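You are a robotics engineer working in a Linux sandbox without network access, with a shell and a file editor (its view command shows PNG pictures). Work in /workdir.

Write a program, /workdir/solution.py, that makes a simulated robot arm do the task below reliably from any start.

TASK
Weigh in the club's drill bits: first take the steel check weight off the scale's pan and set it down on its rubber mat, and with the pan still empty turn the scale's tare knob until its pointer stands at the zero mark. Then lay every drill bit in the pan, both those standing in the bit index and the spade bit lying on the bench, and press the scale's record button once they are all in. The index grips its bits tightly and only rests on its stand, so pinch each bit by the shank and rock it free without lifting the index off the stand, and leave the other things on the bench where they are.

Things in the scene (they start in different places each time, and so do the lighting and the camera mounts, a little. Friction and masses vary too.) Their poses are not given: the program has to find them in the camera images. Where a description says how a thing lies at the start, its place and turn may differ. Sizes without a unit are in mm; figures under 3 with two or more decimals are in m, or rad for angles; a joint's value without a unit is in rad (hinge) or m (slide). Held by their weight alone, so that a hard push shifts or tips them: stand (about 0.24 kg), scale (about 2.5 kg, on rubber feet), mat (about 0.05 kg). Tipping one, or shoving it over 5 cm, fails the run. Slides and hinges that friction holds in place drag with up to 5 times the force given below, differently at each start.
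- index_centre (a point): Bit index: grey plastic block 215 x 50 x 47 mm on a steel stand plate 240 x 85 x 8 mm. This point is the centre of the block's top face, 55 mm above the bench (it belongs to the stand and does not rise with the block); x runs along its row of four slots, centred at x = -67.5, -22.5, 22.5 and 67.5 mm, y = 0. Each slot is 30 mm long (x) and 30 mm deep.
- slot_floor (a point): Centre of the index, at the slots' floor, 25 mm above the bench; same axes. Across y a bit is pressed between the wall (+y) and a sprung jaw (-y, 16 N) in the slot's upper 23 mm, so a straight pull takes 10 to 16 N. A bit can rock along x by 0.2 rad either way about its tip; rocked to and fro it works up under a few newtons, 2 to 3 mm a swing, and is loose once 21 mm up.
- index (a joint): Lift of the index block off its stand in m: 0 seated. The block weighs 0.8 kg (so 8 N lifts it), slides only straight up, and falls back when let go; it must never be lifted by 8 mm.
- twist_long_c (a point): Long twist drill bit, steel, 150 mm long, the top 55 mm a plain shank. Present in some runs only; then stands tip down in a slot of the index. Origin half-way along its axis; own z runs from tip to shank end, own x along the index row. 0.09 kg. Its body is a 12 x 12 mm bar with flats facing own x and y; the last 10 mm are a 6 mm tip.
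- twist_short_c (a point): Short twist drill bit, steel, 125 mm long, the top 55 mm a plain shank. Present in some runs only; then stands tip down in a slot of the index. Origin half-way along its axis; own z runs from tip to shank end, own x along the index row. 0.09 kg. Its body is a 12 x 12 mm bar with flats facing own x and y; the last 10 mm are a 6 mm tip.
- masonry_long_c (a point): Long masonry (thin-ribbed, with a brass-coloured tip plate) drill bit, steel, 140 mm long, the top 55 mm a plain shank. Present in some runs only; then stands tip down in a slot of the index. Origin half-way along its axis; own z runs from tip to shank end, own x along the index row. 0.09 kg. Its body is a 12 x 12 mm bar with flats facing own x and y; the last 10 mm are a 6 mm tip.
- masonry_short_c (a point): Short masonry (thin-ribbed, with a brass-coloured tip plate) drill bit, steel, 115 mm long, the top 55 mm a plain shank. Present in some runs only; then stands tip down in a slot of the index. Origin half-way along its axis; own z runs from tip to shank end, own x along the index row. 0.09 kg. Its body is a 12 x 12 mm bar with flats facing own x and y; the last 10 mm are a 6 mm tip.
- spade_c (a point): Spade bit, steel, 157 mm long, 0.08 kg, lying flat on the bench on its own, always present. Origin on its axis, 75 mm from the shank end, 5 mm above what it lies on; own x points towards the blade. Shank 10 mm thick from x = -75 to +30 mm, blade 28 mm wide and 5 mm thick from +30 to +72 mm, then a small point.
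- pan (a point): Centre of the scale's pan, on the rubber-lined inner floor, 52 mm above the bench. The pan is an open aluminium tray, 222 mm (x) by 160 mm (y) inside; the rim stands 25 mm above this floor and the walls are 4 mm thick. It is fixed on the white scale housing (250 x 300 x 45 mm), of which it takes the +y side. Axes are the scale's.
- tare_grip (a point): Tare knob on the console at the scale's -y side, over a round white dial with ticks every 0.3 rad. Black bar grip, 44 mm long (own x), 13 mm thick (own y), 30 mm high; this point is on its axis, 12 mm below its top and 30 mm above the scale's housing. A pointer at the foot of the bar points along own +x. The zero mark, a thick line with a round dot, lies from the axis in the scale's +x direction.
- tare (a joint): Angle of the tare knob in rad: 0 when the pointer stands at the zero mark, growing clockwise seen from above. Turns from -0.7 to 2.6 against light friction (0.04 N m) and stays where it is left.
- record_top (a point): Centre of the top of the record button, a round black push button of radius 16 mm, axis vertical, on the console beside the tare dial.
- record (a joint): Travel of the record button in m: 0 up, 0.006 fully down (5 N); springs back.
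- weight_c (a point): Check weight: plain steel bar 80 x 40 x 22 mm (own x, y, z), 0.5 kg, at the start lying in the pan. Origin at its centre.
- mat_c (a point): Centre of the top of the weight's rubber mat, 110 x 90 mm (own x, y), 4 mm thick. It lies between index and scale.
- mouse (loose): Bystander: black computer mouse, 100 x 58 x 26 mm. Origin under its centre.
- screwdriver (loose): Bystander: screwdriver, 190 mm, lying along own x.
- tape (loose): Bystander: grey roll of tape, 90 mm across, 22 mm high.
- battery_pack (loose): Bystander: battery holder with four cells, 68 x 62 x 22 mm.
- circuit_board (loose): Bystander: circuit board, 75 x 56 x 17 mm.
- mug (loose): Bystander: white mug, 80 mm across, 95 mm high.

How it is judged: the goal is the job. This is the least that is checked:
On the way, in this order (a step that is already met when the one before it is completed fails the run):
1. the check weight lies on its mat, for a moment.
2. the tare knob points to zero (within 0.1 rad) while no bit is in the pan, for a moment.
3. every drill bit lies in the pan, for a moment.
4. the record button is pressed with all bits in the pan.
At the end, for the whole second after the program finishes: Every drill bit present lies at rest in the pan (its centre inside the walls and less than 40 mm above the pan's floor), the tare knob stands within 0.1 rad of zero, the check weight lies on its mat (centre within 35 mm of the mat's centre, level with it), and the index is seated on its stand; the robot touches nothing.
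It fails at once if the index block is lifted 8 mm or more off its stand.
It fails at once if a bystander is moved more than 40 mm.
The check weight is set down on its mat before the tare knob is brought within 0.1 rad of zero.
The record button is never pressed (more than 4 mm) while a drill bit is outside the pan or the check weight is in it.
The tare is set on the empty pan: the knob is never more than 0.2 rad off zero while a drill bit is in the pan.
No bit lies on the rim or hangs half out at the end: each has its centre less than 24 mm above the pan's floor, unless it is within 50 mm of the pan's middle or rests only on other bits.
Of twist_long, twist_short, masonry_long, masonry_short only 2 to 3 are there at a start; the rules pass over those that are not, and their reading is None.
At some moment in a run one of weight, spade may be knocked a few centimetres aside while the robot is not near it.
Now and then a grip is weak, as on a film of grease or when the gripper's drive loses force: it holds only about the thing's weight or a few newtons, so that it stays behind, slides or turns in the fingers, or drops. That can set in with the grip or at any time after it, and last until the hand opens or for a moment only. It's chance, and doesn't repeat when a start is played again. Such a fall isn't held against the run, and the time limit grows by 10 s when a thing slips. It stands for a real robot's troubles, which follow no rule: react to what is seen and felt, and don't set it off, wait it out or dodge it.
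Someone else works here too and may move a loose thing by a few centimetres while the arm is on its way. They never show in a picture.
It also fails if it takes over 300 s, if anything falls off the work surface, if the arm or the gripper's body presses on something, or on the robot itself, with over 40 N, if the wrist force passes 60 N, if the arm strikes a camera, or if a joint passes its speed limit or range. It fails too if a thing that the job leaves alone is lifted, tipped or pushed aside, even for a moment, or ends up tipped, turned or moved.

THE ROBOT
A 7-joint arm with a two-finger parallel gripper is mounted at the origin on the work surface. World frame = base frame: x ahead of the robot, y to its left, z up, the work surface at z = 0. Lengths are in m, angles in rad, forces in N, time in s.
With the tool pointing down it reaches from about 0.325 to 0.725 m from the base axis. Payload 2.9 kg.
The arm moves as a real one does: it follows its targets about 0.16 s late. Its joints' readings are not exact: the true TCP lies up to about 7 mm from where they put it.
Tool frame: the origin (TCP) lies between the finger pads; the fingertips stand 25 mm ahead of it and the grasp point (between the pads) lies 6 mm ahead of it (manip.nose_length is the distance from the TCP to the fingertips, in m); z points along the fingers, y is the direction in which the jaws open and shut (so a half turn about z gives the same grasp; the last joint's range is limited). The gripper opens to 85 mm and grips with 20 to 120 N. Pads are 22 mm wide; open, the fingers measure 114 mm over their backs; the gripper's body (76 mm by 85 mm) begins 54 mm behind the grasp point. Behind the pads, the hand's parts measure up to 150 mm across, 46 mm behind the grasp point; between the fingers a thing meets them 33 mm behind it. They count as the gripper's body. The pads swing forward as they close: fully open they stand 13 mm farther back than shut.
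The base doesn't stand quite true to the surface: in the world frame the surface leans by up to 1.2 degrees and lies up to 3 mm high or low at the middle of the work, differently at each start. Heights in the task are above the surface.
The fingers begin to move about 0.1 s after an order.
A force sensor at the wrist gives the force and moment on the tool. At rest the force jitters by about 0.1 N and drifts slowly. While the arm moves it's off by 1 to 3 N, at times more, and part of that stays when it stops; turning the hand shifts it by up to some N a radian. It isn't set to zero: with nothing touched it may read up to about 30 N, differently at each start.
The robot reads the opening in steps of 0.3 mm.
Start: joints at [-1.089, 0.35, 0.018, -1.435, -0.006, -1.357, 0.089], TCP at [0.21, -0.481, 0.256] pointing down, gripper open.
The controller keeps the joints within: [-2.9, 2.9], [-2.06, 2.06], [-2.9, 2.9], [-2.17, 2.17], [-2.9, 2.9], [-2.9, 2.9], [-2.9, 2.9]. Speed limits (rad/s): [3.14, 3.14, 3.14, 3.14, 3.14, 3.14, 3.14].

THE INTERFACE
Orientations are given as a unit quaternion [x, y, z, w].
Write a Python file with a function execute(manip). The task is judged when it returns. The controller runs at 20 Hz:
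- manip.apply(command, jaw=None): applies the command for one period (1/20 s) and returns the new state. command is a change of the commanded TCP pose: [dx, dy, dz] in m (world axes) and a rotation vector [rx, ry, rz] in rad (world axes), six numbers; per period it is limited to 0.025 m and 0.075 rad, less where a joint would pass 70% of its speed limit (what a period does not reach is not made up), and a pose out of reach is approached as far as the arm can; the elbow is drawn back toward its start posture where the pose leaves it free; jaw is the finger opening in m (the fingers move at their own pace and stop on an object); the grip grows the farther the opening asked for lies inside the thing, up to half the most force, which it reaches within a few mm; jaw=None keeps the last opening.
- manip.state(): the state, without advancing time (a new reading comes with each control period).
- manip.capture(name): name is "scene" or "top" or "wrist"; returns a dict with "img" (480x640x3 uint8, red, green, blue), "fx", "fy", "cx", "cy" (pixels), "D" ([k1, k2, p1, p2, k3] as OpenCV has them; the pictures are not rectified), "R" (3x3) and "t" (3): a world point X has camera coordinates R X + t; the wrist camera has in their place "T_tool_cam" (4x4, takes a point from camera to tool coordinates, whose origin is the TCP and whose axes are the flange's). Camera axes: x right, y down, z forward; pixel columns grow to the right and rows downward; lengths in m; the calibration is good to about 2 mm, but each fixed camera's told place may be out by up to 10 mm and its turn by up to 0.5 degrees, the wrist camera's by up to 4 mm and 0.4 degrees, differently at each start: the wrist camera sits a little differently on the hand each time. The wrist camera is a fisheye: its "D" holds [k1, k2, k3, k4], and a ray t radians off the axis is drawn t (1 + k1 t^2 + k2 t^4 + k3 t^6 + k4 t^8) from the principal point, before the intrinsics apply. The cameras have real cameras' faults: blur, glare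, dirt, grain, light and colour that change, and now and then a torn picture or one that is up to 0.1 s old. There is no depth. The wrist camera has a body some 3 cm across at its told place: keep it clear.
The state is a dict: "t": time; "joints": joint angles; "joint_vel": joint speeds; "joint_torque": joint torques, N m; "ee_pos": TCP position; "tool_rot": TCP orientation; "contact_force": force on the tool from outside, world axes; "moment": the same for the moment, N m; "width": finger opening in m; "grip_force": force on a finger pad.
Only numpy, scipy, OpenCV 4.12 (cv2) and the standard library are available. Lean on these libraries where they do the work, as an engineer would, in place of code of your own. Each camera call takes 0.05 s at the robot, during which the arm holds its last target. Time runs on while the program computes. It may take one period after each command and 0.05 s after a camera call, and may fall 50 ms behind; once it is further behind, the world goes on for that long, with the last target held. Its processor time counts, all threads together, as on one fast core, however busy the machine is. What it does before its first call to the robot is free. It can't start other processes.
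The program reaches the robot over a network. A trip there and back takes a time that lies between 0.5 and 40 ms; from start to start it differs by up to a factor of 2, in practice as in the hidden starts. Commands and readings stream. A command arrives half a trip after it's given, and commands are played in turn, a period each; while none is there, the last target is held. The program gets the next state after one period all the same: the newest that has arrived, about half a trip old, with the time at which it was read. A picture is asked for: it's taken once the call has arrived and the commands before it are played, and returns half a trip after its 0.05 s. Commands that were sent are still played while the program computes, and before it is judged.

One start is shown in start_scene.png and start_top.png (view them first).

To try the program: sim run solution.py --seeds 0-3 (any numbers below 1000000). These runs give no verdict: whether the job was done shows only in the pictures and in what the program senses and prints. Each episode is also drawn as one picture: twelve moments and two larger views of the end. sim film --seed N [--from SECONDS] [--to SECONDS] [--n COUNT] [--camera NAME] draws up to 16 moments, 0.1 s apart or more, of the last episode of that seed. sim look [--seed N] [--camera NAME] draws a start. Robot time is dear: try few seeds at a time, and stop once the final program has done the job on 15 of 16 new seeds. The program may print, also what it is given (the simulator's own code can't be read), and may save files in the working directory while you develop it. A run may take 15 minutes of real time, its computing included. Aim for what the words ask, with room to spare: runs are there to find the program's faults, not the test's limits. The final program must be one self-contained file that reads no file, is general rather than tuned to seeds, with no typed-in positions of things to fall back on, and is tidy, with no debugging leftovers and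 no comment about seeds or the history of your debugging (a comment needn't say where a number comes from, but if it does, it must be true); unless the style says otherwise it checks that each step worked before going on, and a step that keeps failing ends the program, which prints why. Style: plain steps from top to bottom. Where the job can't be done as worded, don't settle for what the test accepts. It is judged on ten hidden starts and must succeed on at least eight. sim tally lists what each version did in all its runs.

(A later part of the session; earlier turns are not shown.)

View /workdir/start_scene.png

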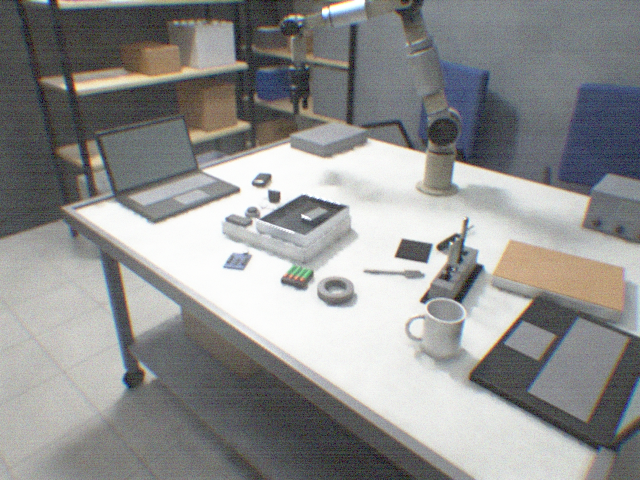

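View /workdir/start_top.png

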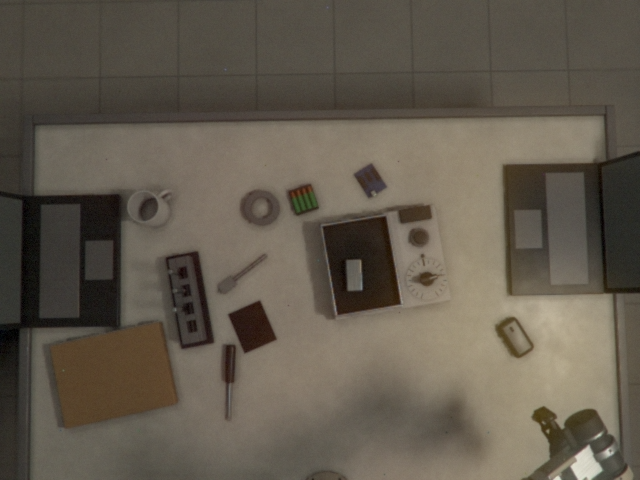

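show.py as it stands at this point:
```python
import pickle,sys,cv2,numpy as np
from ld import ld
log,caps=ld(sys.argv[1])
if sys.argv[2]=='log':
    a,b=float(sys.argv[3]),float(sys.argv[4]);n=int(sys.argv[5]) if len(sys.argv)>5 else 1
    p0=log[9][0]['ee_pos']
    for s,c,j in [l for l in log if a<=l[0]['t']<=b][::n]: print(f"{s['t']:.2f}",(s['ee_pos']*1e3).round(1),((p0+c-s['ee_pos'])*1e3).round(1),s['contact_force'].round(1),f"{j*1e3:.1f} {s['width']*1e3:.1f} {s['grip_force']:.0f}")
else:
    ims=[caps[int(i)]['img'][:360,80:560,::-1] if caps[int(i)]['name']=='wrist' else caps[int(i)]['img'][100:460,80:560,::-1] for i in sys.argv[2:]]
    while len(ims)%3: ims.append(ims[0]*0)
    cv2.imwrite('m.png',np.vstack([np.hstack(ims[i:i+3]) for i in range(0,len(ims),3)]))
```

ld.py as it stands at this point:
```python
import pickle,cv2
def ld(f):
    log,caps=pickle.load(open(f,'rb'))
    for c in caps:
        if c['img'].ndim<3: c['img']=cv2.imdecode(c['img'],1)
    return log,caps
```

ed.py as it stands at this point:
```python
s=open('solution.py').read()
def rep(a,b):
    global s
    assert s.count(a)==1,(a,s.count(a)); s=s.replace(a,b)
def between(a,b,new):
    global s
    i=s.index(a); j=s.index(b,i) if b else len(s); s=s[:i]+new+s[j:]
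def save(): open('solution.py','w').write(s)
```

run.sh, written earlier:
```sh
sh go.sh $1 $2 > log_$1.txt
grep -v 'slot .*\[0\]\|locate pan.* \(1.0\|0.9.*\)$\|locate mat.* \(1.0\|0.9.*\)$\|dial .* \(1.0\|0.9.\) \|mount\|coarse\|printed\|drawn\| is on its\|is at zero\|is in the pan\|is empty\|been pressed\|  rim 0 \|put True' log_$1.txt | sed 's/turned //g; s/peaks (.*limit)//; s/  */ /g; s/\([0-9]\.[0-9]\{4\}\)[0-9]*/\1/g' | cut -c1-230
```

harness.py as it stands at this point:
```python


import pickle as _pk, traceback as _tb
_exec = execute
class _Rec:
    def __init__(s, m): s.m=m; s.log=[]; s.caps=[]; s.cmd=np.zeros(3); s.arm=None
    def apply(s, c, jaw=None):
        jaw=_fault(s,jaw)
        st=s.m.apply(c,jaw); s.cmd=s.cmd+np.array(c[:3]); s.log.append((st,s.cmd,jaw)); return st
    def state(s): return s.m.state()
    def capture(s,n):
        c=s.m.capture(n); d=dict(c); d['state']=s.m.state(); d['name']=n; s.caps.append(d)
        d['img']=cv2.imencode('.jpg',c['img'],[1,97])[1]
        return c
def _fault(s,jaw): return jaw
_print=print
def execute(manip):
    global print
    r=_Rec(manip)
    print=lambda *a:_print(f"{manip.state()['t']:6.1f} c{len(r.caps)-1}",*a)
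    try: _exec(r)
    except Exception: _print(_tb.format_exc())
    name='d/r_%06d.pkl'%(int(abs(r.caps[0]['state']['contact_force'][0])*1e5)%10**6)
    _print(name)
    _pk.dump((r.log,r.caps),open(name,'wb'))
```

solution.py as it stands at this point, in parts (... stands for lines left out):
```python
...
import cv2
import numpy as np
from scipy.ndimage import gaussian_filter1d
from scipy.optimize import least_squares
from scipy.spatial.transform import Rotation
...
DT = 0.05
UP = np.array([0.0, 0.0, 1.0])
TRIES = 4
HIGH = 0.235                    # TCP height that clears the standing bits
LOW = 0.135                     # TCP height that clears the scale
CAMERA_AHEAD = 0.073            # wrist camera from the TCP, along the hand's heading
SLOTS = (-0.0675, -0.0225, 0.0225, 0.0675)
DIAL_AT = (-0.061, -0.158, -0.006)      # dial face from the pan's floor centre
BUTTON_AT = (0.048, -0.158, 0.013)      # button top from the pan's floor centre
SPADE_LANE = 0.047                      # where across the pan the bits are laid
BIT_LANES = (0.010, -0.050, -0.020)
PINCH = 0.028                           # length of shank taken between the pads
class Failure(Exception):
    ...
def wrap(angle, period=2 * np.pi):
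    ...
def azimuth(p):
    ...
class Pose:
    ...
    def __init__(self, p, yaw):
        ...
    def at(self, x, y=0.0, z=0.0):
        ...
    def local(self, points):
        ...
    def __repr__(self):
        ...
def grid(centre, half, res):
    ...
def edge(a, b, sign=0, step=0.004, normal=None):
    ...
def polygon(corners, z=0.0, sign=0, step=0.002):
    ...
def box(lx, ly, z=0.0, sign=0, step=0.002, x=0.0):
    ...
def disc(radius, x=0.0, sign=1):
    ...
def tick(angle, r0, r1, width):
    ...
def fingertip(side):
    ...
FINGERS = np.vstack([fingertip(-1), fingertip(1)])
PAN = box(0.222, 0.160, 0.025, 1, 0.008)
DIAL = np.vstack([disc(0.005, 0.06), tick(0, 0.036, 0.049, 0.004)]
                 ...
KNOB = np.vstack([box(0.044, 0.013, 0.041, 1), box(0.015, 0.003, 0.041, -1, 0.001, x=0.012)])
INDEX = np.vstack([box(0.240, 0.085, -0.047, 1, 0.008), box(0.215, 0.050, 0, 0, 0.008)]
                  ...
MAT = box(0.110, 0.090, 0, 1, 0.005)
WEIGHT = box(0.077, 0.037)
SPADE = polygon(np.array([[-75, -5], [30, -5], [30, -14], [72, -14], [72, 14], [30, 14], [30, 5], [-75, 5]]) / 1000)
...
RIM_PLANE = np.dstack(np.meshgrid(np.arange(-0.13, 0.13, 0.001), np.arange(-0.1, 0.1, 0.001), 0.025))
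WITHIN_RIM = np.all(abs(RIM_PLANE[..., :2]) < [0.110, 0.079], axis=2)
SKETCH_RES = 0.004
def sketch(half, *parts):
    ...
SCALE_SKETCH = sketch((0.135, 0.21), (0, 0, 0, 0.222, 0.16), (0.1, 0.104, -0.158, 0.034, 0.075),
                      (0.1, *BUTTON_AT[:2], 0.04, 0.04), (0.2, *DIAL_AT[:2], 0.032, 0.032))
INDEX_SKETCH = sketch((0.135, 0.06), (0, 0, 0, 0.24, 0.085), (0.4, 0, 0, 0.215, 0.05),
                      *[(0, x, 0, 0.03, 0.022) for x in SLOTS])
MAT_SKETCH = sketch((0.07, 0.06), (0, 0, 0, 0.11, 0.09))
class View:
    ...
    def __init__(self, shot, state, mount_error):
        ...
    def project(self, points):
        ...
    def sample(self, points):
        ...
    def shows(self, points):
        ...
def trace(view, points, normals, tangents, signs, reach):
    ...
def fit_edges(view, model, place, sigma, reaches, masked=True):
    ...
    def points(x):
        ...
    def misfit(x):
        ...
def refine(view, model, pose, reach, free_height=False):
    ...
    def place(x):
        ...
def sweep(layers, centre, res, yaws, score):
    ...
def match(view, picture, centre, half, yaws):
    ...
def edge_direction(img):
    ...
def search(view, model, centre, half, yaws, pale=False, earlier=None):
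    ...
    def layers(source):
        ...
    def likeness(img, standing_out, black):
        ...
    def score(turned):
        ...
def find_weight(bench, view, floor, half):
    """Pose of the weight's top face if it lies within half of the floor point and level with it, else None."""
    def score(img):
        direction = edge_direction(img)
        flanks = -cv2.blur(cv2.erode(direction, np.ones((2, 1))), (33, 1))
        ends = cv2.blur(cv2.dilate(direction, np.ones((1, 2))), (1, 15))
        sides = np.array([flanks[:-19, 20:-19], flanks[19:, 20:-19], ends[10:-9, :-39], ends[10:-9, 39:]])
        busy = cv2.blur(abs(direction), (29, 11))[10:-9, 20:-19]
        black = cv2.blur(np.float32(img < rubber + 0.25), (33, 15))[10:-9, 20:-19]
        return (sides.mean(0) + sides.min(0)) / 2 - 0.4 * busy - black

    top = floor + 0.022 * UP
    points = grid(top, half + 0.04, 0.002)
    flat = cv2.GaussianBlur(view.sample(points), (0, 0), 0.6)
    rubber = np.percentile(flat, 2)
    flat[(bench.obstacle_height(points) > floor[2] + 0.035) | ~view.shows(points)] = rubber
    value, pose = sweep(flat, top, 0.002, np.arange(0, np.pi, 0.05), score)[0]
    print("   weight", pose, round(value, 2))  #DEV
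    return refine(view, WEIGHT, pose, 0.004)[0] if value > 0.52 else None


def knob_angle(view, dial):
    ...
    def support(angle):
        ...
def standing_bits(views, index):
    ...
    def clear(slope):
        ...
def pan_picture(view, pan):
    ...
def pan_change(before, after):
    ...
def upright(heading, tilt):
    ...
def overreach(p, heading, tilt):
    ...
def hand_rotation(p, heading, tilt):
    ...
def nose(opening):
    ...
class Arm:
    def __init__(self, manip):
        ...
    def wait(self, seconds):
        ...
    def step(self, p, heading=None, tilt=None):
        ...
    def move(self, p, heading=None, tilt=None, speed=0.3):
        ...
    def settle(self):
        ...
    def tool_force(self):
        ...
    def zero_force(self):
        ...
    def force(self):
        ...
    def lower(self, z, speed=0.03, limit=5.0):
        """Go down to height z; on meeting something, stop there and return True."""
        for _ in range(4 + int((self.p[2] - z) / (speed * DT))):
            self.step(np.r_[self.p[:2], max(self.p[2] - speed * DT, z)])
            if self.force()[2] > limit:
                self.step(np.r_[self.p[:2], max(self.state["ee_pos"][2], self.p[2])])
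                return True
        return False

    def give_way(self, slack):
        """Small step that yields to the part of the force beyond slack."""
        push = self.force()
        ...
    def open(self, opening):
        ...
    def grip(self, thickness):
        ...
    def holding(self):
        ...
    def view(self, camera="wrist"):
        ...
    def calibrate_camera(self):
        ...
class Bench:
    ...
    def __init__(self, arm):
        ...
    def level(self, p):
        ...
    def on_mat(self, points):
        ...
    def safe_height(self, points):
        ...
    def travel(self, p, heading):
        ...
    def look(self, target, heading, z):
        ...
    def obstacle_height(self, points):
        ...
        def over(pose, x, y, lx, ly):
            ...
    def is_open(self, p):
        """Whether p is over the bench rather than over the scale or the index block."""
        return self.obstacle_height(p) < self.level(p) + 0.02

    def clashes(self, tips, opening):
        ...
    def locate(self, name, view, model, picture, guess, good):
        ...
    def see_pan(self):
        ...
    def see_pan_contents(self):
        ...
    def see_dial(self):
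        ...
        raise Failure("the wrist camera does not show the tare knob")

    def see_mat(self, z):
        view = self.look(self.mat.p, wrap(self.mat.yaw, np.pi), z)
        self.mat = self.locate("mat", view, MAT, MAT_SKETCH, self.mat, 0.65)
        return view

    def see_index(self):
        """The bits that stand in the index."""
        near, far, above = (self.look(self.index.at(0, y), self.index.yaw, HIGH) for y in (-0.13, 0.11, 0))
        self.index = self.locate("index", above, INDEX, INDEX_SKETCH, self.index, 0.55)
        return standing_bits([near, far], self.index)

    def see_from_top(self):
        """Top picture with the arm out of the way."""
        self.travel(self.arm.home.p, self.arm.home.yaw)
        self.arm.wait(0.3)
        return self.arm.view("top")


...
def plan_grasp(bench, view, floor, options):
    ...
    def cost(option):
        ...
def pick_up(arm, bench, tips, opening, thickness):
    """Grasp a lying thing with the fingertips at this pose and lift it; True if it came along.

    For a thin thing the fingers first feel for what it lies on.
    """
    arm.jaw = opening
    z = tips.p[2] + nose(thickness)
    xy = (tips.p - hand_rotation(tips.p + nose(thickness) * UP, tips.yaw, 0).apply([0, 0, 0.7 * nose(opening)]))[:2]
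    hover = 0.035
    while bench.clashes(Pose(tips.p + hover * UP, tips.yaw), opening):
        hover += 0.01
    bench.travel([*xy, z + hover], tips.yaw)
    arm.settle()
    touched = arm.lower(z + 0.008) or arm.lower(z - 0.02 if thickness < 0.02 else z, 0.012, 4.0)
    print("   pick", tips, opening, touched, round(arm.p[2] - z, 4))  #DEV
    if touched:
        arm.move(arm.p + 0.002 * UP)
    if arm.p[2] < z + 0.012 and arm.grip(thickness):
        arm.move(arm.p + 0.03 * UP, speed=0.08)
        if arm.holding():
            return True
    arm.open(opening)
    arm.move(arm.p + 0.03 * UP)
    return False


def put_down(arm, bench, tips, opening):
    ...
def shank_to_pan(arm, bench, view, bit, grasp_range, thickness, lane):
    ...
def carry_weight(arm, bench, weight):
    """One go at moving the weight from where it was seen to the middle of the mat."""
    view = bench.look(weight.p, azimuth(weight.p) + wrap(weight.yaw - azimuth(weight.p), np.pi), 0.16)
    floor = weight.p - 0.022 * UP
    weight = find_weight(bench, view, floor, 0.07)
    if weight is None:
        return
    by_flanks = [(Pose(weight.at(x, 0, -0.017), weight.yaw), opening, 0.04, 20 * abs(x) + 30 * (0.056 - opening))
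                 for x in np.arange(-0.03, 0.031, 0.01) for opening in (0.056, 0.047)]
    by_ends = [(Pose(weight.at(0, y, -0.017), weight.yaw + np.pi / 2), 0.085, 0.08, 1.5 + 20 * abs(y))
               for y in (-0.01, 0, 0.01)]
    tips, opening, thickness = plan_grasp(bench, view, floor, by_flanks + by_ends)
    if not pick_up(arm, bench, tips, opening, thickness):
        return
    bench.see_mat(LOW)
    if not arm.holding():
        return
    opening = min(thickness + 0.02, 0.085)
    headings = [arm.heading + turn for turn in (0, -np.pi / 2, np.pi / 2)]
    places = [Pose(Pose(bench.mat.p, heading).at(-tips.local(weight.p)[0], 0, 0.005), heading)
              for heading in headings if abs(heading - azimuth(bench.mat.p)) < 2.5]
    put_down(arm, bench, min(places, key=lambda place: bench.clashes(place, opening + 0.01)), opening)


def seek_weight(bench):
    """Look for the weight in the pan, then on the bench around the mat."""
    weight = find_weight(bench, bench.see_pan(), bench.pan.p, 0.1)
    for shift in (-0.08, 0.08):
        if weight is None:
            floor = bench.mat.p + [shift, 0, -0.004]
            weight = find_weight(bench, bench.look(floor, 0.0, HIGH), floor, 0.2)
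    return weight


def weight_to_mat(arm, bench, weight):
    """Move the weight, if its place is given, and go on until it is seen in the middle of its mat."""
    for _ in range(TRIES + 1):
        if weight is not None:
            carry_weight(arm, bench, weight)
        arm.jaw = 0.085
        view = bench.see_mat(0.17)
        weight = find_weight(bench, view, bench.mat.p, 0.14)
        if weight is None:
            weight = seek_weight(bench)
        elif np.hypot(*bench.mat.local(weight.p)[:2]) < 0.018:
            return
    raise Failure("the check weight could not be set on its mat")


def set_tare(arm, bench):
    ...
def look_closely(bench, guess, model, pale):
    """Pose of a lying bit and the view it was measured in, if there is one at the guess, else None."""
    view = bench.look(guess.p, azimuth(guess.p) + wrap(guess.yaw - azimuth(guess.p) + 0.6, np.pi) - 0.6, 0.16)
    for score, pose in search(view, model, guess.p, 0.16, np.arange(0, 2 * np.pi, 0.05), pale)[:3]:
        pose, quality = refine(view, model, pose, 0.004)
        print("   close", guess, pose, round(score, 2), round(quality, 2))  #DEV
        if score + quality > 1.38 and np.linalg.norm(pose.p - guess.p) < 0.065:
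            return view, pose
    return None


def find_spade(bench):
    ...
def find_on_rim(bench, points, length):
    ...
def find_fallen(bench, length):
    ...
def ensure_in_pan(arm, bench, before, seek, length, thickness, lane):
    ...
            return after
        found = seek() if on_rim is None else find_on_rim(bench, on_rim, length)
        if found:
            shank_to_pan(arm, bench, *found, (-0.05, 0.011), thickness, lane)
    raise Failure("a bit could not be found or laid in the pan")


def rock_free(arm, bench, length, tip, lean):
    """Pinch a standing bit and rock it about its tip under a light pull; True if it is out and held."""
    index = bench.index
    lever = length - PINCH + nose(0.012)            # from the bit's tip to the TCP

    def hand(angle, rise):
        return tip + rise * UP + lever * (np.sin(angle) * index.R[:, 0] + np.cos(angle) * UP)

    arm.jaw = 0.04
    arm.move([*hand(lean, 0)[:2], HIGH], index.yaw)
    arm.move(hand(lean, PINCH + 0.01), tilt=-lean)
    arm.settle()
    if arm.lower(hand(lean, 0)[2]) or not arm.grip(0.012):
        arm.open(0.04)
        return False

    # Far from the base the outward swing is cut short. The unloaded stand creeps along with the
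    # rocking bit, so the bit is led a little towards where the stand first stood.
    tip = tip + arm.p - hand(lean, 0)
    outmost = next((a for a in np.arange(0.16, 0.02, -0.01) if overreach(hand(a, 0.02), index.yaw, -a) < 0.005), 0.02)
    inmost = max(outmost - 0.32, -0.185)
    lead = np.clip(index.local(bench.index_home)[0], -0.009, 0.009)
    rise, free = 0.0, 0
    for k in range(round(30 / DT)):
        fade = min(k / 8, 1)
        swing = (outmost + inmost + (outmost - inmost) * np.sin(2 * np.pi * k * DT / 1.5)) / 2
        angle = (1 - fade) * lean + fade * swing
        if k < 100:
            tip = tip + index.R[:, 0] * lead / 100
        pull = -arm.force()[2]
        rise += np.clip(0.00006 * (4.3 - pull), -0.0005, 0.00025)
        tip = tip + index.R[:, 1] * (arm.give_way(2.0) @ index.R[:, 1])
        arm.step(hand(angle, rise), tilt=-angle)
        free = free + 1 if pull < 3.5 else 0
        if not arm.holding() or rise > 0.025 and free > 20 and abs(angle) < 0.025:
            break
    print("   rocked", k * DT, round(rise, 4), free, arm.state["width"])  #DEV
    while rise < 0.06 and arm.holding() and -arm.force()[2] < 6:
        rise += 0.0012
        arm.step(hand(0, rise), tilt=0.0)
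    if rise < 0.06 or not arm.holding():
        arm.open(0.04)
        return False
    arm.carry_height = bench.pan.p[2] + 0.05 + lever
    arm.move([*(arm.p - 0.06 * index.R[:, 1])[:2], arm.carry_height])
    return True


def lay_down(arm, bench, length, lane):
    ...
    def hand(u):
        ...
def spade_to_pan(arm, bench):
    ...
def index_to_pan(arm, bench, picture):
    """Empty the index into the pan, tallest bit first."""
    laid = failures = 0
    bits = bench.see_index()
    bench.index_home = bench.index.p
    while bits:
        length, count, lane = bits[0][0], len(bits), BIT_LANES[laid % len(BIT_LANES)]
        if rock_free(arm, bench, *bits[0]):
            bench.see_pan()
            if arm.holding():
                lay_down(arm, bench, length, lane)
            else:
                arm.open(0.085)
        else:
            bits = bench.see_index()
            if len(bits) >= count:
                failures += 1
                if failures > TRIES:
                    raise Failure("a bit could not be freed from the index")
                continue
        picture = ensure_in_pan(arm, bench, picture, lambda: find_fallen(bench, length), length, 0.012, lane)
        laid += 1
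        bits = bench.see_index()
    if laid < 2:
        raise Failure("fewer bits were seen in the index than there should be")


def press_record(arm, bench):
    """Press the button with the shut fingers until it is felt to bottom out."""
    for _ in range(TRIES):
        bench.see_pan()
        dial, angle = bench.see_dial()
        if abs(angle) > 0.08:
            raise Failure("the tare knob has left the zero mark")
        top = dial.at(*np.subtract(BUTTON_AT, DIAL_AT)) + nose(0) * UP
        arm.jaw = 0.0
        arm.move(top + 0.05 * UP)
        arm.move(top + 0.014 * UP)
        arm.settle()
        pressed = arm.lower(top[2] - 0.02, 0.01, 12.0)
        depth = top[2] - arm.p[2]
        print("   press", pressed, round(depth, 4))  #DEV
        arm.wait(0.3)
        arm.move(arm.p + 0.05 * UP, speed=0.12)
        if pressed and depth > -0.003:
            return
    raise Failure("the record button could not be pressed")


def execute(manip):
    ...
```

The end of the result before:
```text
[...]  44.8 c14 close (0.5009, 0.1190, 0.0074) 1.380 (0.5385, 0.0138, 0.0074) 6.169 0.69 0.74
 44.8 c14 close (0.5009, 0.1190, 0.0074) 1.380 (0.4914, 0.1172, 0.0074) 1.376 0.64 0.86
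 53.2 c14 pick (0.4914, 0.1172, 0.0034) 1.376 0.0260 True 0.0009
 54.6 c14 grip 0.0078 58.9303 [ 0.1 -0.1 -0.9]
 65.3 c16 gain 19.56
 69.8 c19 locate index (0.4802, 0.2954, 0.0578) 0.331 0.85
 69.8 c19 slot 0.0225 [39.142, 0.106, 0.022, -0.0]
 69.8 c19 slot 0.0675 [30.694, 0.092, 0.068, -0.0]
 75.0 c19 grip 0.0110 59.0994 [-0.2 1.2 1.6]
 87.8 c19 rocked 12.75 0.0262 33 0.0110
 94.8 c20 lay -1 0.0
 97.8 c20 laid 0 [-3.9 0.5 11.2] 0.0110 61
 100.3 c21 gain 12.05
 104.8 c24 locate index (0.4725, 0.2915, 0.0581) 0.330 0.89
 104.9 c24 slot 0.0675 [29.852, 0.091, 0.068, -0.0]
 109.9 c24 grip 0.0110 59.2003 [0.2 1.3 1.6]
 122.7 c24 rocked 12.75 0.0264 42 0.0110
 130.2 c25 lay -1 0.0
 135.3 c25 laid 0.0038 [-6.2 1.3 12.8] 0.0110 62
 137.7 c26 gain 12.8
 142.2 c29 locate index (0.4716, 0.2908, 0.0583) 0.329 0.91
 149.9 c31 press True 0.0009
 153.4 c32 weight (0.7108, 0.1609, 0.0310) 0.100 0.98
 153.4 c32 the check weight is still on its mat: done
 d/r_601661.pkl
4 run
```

```bash
cd /workdir; python3 show.py d/r_601661.pkl 10 11 14 26 28 31; cat > t11.py <<'E'
from ld import ld
import glob,numpy as np
for f in sorted(glob.glob('d/r_*.pkl')):
    log,_=ld(f)
    ks=[k for k,(s,c,j) in enumerate(log) if j==0 and s['width']<.001 and s['ee_pos'][1]<-.15 and s['ee_pos'][2]<.11]
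    if not ks: continue
    z=np.array([log[k][0]['ee_pos'][2] for k in ks]);F=np.array([log[k][0]['contact_force'][2] for k in ks]);e=np.argmax(F)
    z=(z[:e]-z[e])*1e3;F=F[:e]-np.median(F[:e][z>9]) 
    print(f,[round(float(np.median(F[(z>a-.6)&(z<a+.6)])),1) for a in (12,10,8,7,6,5,4,3,2,1)],round(F.max(),1))
E
python3 t11.py 2>/dev/null
```

View /workdir/m.png

```text
d/r_108079.pkl [0.3, -0.0, 0.0, 0.0, 1.7, 2.3, 3.1, 3.2, 3.8, 4.4] 16.6
d/r_163533.pkl [-0.1, 0.0, 0.2, -0.1, 1.2, 2.0, 2.4, 3.4, 4.1, 4.7] 14.9
d/r_173415.pkl [0.0, -0.2, 0.0, -0.2, 1.7, 2.3, 2.7, 3.2, 3.8, 4.4] 15.1
d/r_238581.pkl [-0.1, 0.2, 0.0, 0.1, 1.3, 2.1, 2.7, 3.4, 3.8, 4.3] 16.8
d/r_264010.pkl [0.0, -0.0, -0.1, -0.3, 1.3, 1.9, 3.0, 3.6, 3.9, 4.3] 15.7
d/r_273779.pkl [0.1, -0.4, 0.3, -0.2, 1.6, 2.4, 2.8, 3.2, 3.8, 4.7] 15.4
d/r_297762.pkl [0.2, -0.0, 0.2, 0.0, 2.2, 2.4, 3.0, 3.5, 4.2, 4.7] 16.6
d/r_300018.pkl [0.3, -0.2, 0.3, 0.3, 2.1, 2.4, 2.8, 3.3, 3.9, 4.7] 16.2
d/r_346857.pkl [0.3, 0.2, 0.0, 0.1, 1.5, 2.1, 2.9, 3.6, 3.9, 4.5] 14.6
d/r_494694.pkl [0.2, 0.1, 0.2, 0.3, 1.4, 2.0, 3.0, 3.5, 4.2, 4.8] 17.4
d/r_601661.pkl [0.2, -0.5, -0.2, -0.0, 1.8, 2.3, 3.0, 3.2, 3.6, 4.3] 18.1
```

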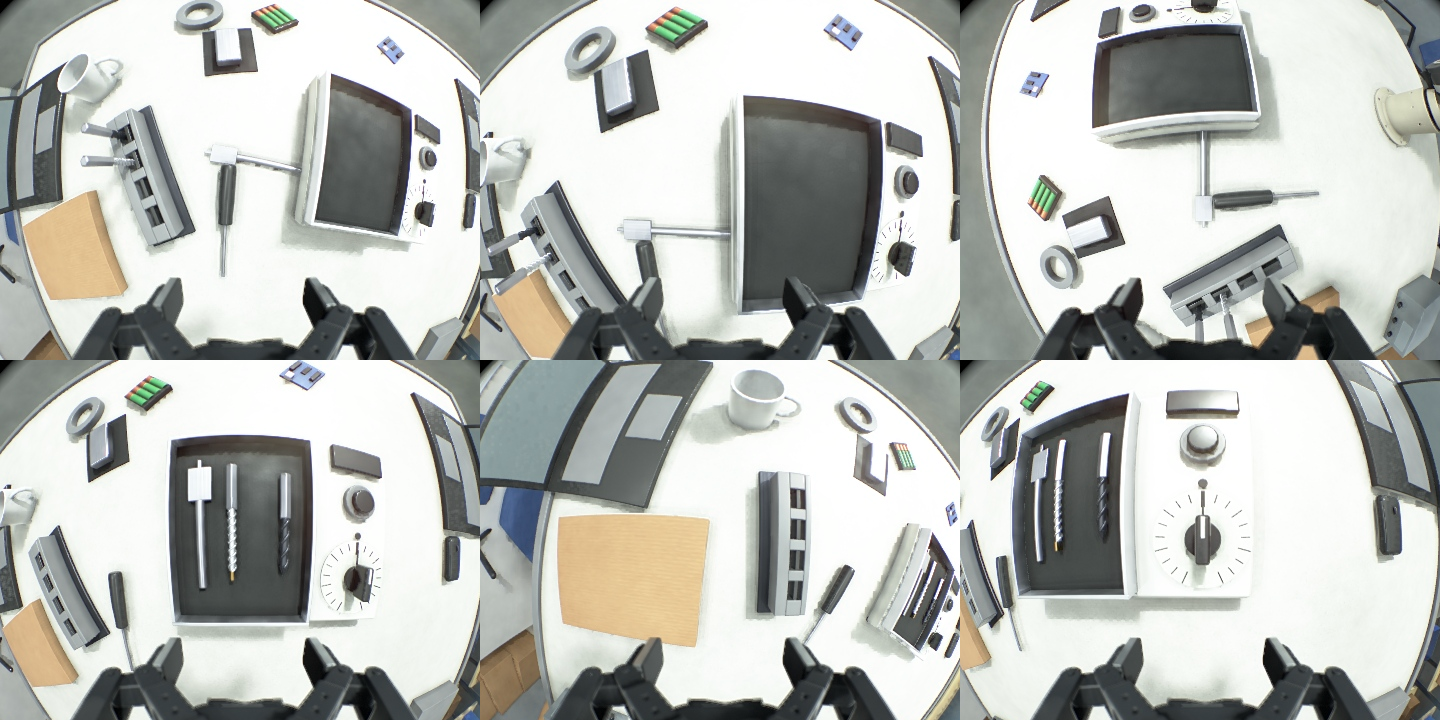

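```bash
cd /workdir; python3 - <<'E'
import ed
from ed import *
rep('''        """Whether p is over the bench rather than over the scale or the index block."""
        return self.obstacle_height(p) < self.level(p) + 0.02
''','''        """Whether there is a finger's breadth of bench around p, clear of the scale and the index block."""
        return self.obstacle_height(grid(p, 0.018, 0.018)).max() < self.level(p) + 0.02
''')
rep("if score + quality > 1.38 and np.linalg.norm(pose.p - guess.p) < 0.065:","if score + quality > 1.38 and np.linalg.norm(pose.p - guess.p) < 0.065 and bench.is_open(pose.p):")
rep("value > 0.52 else","value > 0.58 else")
between('    def see_index(self):','    def see_from_top','''    def see_index(self, expected):
        """The bits that stand in the index; it looks a second time if there are fewer than expected."""
        for sides in ((-0.13, 0.11), (-0.16, 0.08)):
            near, far, above = (self.look(self.index.at(0, y), self.index.yaw, HIGH) for y in (*sides, 0))
            self.index = self.locate("index", above, INDEX, INDEX_SKETCH, self.index, 0.55)
            bits = standing_bits([near, far], self.index)
            if len(bits) >= expected:
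                break
        return bits

''')
rep('''    bits = bench.see_index()
    bench.index_home = bench.index.p
''','''    bits = bench.see_index(expected=2)
    home = bench.index.p
''')
rep("            bits = bench.see_index()\n            if len","            bits = bench.see_index(expected=count)\n            if len")
rep("        bits = bench.see_index()\n    if laid","        bits = bench.see_index(expected=count - 1)\n    if laid")
rep("rock_free(arm, bench, *bits[0])","rock_free(arm, bench, home, *bits[0])")
rep("def rock_free(arm, bench, length,","def rock_free(arm, bench, home, length,")
rep("index.local(bench.index_home)","index.local(home)")
rep("towards where the stand first stood.","towards home, where the index first stood.")
rep("        rise += 0.0012\n","        rise += 0.0007 if rise < 0.04 else 0.002\n")
rep('''        pressed = arm.lower(top[2] - 0.02, 0.01, 12.0)
        depth = top[2] - arm.p[2]
        print("   press", pressed, round(depth, 4))  #DEV
''','''        arm.lower(top[2] - 0.02, 0.01, 1.5)
        touched_at = arm.p[2]
        bottomed = arm.lower(top[2] - 0.02, 0.01, 12.0)
        stroke = touched_at - arm.p[2]
        print("   press", bottomed, round(stroke, 4))  #DEV
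''')
rep("if pressed and depth > -0.003:","if bottomed and stroke > 0.004:")
rep("until it is felt to bottom out.","until it is felt to give way and bottom out.")
rep('''    """One go at moving the weight from where it was seen to the middle of the mat."""''','''    """One go at moving the weight from where it was seen to the middle of the mat; True if it was set down."""''')
rep('''    if weight is None:
        return
    by_flanks''','''    if weight is None:
        return False
    by_flanks''')
rep('''        return
    bench.see_mat(LOW)
    if not arm.holding():
        return
''','''        return False
    bench.see_mat(LOW)
    if not arm.holding():
        return False
''')
rep("opening + 0.01)), opening)\n","opening + 0.01)), opening)\n    return True\n")
rep('''        if weight is not None:
            carry_weight(arm, bench, weight)
        arm.jaw = 0.085
        view = bench.see_mat(0.17)
        weight = find_weight(bench, view, bench.mat.p, 0.14)
        if weight is None:
            weight = seek_weight(bench)
        elif np.hypot(*bench.mat.local(weight.p)[:2]) < 0.018:
            return
''','''        set_down = weight is None or carry_weight(arm, bench, weight)
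        arm.jaw = 0.085
        weight = find_weight(bench, bench.see_mat(0.17), bench.mat.p, 0.14) if set_down else None
        if weight is None:
            weight = seek_weight(bench)
        elif np.hypot(*bench.mat.local(weight.p)[:2]) < 0.018:
            return
''')
rep('''def weight_to_mat(arm, bench, weight):
    """Move the weight, if its place is given, and go on until it is seen in the middle of its mat."""
    for _ in range(TRIES + 1):''','''def weight_to_mat(arm, bench, weight):
    """Move the weight, if its place is given, and go on until it is seen in the middle of its mat."""
    for _ in range(TRIES + 2):''')
ed.save()
s=open('harness.py').read()
s=s.replace("    try: _exec(r)\n","""    B=[];oi=Bench.__init__
    def init(b,a): B.append(b);oi(b,a)
    Bench.__init__=init
    try: _exec(r);B[0].see_pan();B[0].see_from_top()
""")
open('harness.py','w').write(s)
E
cat > ends.py <<'E'
import sys,re,cv2,numpy as np
from ld import ld
rows=[]
for f in re.findall(r'd/r_\d+.pkl',open(sys.argv[1]).read()):
    _,c=ld(f);g=lambda i:cv2.cvtColor(c[i]['img'],cv2.COLOR_RGB2GRAY)[130:450,110:560].astype('f4')
    i0=[i for i,x in enumerate(c) if x['name']=='top'][0]
    a,b=g(i0),g(-1);a*=170/np.median(a);b*=170/np.median(b)
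    rows.append(np.vstack([np.clip(np.dstack([b,b,a]),0,255).astype('u1'),c[-2]['img'][30:330,95:545,::-1]]))
cv2.imwrite('m.png',np.hstack(rows))
E
sh run.sh 0-3; python3 ends.py log_0-3.txt
```

View /workdir/m.png

```text
seed 0: ran (214.63 s, 2.23 s of it while the program computed)
 : {'wrist_N': 17.71, 'joint_speed': 0.4}; upsets: ['weight knocked at 52.8 s']
 3.3 c2 weight (0.5134, -0.1950, 0.0796) 0.150 0.99
 4.3 c3 weight (0.5134, -0.1947, 0.0796) 0.200 0.98
 8.9 c3 pick (0.5131, -0.1931, 0.0626) 0.166 0.056 False 0.0
 10.2 c3 grip 0.0385 60.1627 [-0.2 -1.3 -0.3]
 19.8 c5 weight (0.6012, 0.1425, 0.0337) 0.400 0.97
 29.1 c7 grip 0.0116 59.4862 [-1.7 1. -3.3]
 40.8 c11 close (0.4294, 0.0747, 0.0071) 1.500 (0.4297, 0.0753, 0.0071) 1.511 0.84 0.93
 48.4 c11 pick (0.4282, 0.0504, 0.0031) 1.511 0.0260 True 0.0036
 49.8 c11 grip 0.0078 58.7995 [ 0.2 -0.1 -0.7]
 60.2 c13 gain 27.29
 65.6 c16 locate index (0.5002, 0.2987, 0.0660) 0.088 0.71
 65.6 c16 slot -0.0675 [15.346, 0.083, -0.07, -0.0]
 65.6 c16 slot 0.0225 [38.577, 0.106, 0.02, -0.0]
 65.6 c16 slot 0.0675 [18.57, 0.092, 0.066, -0.0]
 71.9 c16 grip 0.0110 60.1622 [ 0.9 -2.3 1.1]
 84.7 c16 rocked 12.75 0.0266 44 0.0110
 92.5 c17 lay -1 0.0
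 95.5 c17 laid 0 [-5.9 0.4 7.3] 0.0110 61
 98.0 c18 gain 18.61
 103.3 c21 locate index (0.4877, 0.2995, 0.0661) 0.113 0.73
 103.4 c21 slot -0.0675 [9.381, 0.072, -0.07, -0.0]
 103.4 c21 slot 0.0675 [17.895, 0.092, 0.066, -0.0]
 108.6 c21 grip 0.0110 60.0872 [-0.6 -2.2 2.3]
 122.9 c21 rocked 14.25 0.026 42 0.0110
 131.3 c22 lay -1 0.0
 134.4 c22 laid 0 [-6.7 1.5 9.9] 0.0110 62
 136.9 c23 gain 8.89
 142.2 c26 locate index (0.4865, 0.3005, 0.0649) 0.132 0.76
 142.3 c26 slot -0.0675 [17.704, 0.087, -0.07, -0.0]
 146.7 c26 grip 0.0107 59.1583 [-0.6 -0.7 -2.6]
 161.7 c26 rocked 15.0 0.0279 56 0.0107
 169.8 c27 lay -1 0.0
 172.9 c27 laid 0 [-8.7 1.9 12.1] 0.0107 61
 175.4 c28 gain 12.02
 180.8 c31 locate index (0.4893, 0.2997, 0.0649) 0.132 0.78
 190.0 c33 press True 0.0059
 193.9 c34 weight (0.5080, 0.1575, 0.0335) 0.400 0.65
 195.1 c35 weight (0.5077, 0.1552, 0.0335) 0.350 0.78
 198.7 c35 pick (0.5364, 0.1672, 0.0165) 0.353 0.056 False 0.0
 200.1 c35 grip 0.0388 60.7412 [ 1.3 -0.5 2.2]
 208.5 c37 weight (0.6012, 0.1426, 0.0342) 0.450 0.97
 208.5 c37 the check weight is still on its mat: done
 d/r_190505.pkl
seed 1: ran (158.47 s, 2.1 s of it while the program computed)
 : {'wrist_N': 17.14, 'joint_speed': 0.4}; upsets: ['spade knocked at 63.5 s']
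 3.8 c2 weight (0.5019, -0.0831, 0.0811) 0.400 0.93
 5.1 c3 weight (0.5026, -0.0796, 0.0811) 0.450 0.95
 9.7 c3 pick (0.5027, -0.0793, 0.0641) 0.408 0.056 False 0.0
 11.0 c3 grip 0.0385 60.2620 [ 0.4 -0.1 -1.1]
 20.2 c5 weight (0.5731, 0.1094, 0.0299) 3.050 0.95
 29.7 c7 grip 0.0116 58.8710 [-2.9 1.5 -2.9]
 41.9 c11 close (0.7215, 0.0549, 0.0082) 1.380 (0.7225, 0.0530, 0.0082) 1.406 1.01 0.8
 50.3 c11 pick (0.7242, 0.0629, 0.0042) 1.406 0.0260 True -0.0013
 51.8 c11 grip 0.0081 58.5689 [-0.2 0.3 -1.4]
 62.6 c13 gain 16.87
 67.4 c16 locate index (0.5227, 0.2938, 0.0607) 0.181 0.74
 67.4 c16 slot -0.0675 [30.764, 0.11, -0.068, -0.0]
 67.4 c16 slot -0.0225 [48.949, 0.122, -0.022, -0.0]
 72.4 c16 grip 0.0107 59.9503 [-0.3 2.8 4.7]
 85.2 c16 rocked 12.75 0.025 43 0.0107
 92.4 c17 lay -1 0.0
 95.5 c17 laid 0 [-1.1 -0.6 6.2] 0.0107 59
 98.0 c18 gain 5.79
 102.8 c21 locate index (0.5147, 0.2917, 0.0609) 0.183 0.75
 102.8 c21 slot -0.0675 [30.364, 0.108, -0.068, -0.0]
 108.7 c21 grip 0.0110 60.1752 [-0.1 0.8 3.9]
 122.2 c21 rocked 13.5 0.0256 32 0.0110
 129.3 c22 lay -1 0.0
 132.4 c22 laid 0 [-5.4 0.3 6.7] 0.0110 59
 134.9 c23 gain 11.09
 139.6 c26 locate index (0.5130, 0.2906, 0.0614) 0.197 0.8
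 148.8 c28 press True 0.0054
 152.3 c29 weight (0.5739, 0.1090, 0.0305) 3.050 0.95
 152.3 c29 the check weight is still on its mat: done
 d/r_035624.pkl
seed 2: ran (152.67 s, 2.02 s of it while the program computed)
 : {'wrist_N': 17.97, 'joint_speed': 0.49}; upsets: ['mat was moved 19 mm at 8.0 s', 'spade knocked at 61.8 s']
 3.7 c2 weight (0.6102, -0.1805, 0.0779) 2.800 0.97
 4.8 c3 weight (0.6110, -0.1797, 0.0779) 2.800 0.95
 8.9 c3 pick (0.6112, -0.1816, 0.0609) -0.355 0.056 False 0.0
 10.3 c3 grip 0.0385 60.3257 [-0.4 -1. 1.8]
 19.7 c5 weight (0.6070, 0.0061, 0.0309) 2.850 0.97
 29.6 c7 grip 0.0116 59.6684 [-0.6 0.3 -6.7]
 41.5 c11 close (0.4110, 0.1296, 0.0068) 1.860 (0.4077, 0.1226, 0.0068) 1.798 0.9 0.69
 48.3 c11 pick (0.4077, 0.1226, 0.0028) 1.798 0.0260 True 0.0012
 49.7 c11 grip 0.0078 58.6880 [ 0.2 0.2 -1.1]
 61.0 c13 gain 19.26
 65.8 c16 locate index (0.6205, 0.1624, 0.0626) -0.450 0.72
 65.8 c16 slot 0.0225 [43.273, 0.118, 0.022, -0.0]
 65.9 c16 slot 0.0675 [20.154, 0.099, 0.066, -0.0]
 70.9 c16 grip 0.0110 59.8899 [-0.4 0.9 2.5]
 81.5 c16 rocked 10.5 0.0279 56 0.0110
 88.2 c17 lay 1 0.0023
 91.3 c17 laid 0 [ 5.3 -0.4 3.9] 0.0107 58
 93.5 c18 gain 4.19
 98.2 c21 locate index (0.6148, 0.1647, 0.0625) -0.452 0.79
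 98.3 c21 slot 0.0675 [22.15, 0.099, 0.066, -0.0]
 104.8 c21 grip 0.0104 59.6545 [-1.7 -0.7 3.3]
 116.8 c21 rocked 12.0 0.027 54 0.0104
 123.9 c22 lay 1 0.0
 127.0 c22 laid 0 [ 4.8 -1.5 5.4] 0.0104 58
 129.2 c23 gain 7.69
 133.9 c26 locate index (0.6150, 0.1653, 0.0626) -0.443 0.79
 143.3 c28 press True 0.0062
 146.8 c29 weight (0.6051, 0.0066, 0.0307) 2.850 0.97
 146.8 c29 the check weight is still on its mat: done
 d/r_009438.pkl
seed 3: ran (172.98 s, 2.19 s of it while the program computed)
 : {'wrist_N': 15.55, 'joint_speed': 0.49}; upsets: ['mat was moved 25 mm at 5.6 s', 'spade knocked at 36.8 s']
 3.7 c2 weight (0.4859, -0.1003, 0.0749) 0.350 0.97
 5.1 c3 weight (0.4850, -0.1003, 0.0749) 0.350 0.96
 9.2 c3 pick (0.4851, -0.1014, 0.0579) 0.380 0.056 False 0.0
 10.6 c3 grip 0.0385 60.6076 [-0.3 0.6 -4.1]
 19.8 c5 weight (0.5888, 0.1452, 0.0275) 3.050 0.97
 29.9 c7 grip 0.0113 60.7745 [-2.6 1.6 -2.1]
 41.7 c11 close (0.4308, 0.2797, 0.0053) 2.040 (0.4300, 0.2746, 0.0053) 2.034 0.9 0.88
 49.9 c11 pick (0.4479, 0.2388, 0.0013) 2.034 0.0260 True -0.0014
 51.3 c11 grip 0.0095 10.3496 [-0. 0. -0.3]
 63.0 c13 gain 21.18
 68.0 c16 locate index (0.5717, 0.3413, 0.0614) 0.128 0.77
 68.0 c16 slot -0.0675 [20.095, 0.104, -0.07, -0.0]
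 68.0 c16 slot -0.0225 [24.174, 0.092, -0.024, -0.0]
 73.7 c16 grip 0.0107 59.8324 [0.2 0.1 1.3]
 86.5 c16 rocked 12.75 0.0275 46 0.0107
 93.9 c17 lay -1 0.0
 97.0 c17 laid 0 [-1.8 -0.3 4.8] 0.0107 60
 99.4 c18 gain 17.66
 104.5 c21 locate index (0.5639, 0.3411, 0.0588) 0.119 0.76
 104.5 c21 slot -0.0225 [25.114, 0.092, -0.024, -0.0]
 110.0 c21 grip 0.0118 5.2186 [ 0.4 -2.2 0.2]
 110.6 c21 rocked 0.55 0.003 12 0.0055
 116.0 c24 locate index (0.5640, 0.3421, 0.0587) 0.113 0.73
 116.0 c24 slot -0.0225 [28.086, 0.086, -0.028, -0.0]
 122.3 c24 grip 0.0107 59.4130 [-0.6 -0.2 1.8]
 133.6 c24 rocked 11.25 0.026 44 0.0107
 141.7 c25 lay -1 0.0
 144.8 c25 laid 0 [-3.2 0.3 5.1] 0.0107 58
 147.3 c26 gain 9.82
 152.3 c29 locate index (0.5630, 0.3420, 0.0598) 0.124 0.76
 163.1 c31 press True 0.0061
 166.8 c32 weight (0.5888, 0.1483, 0.0280) 3.050 0.97
 166.8 c32 the check weight is still on its mat: done
 d/r_240353.pkl
4 run
```

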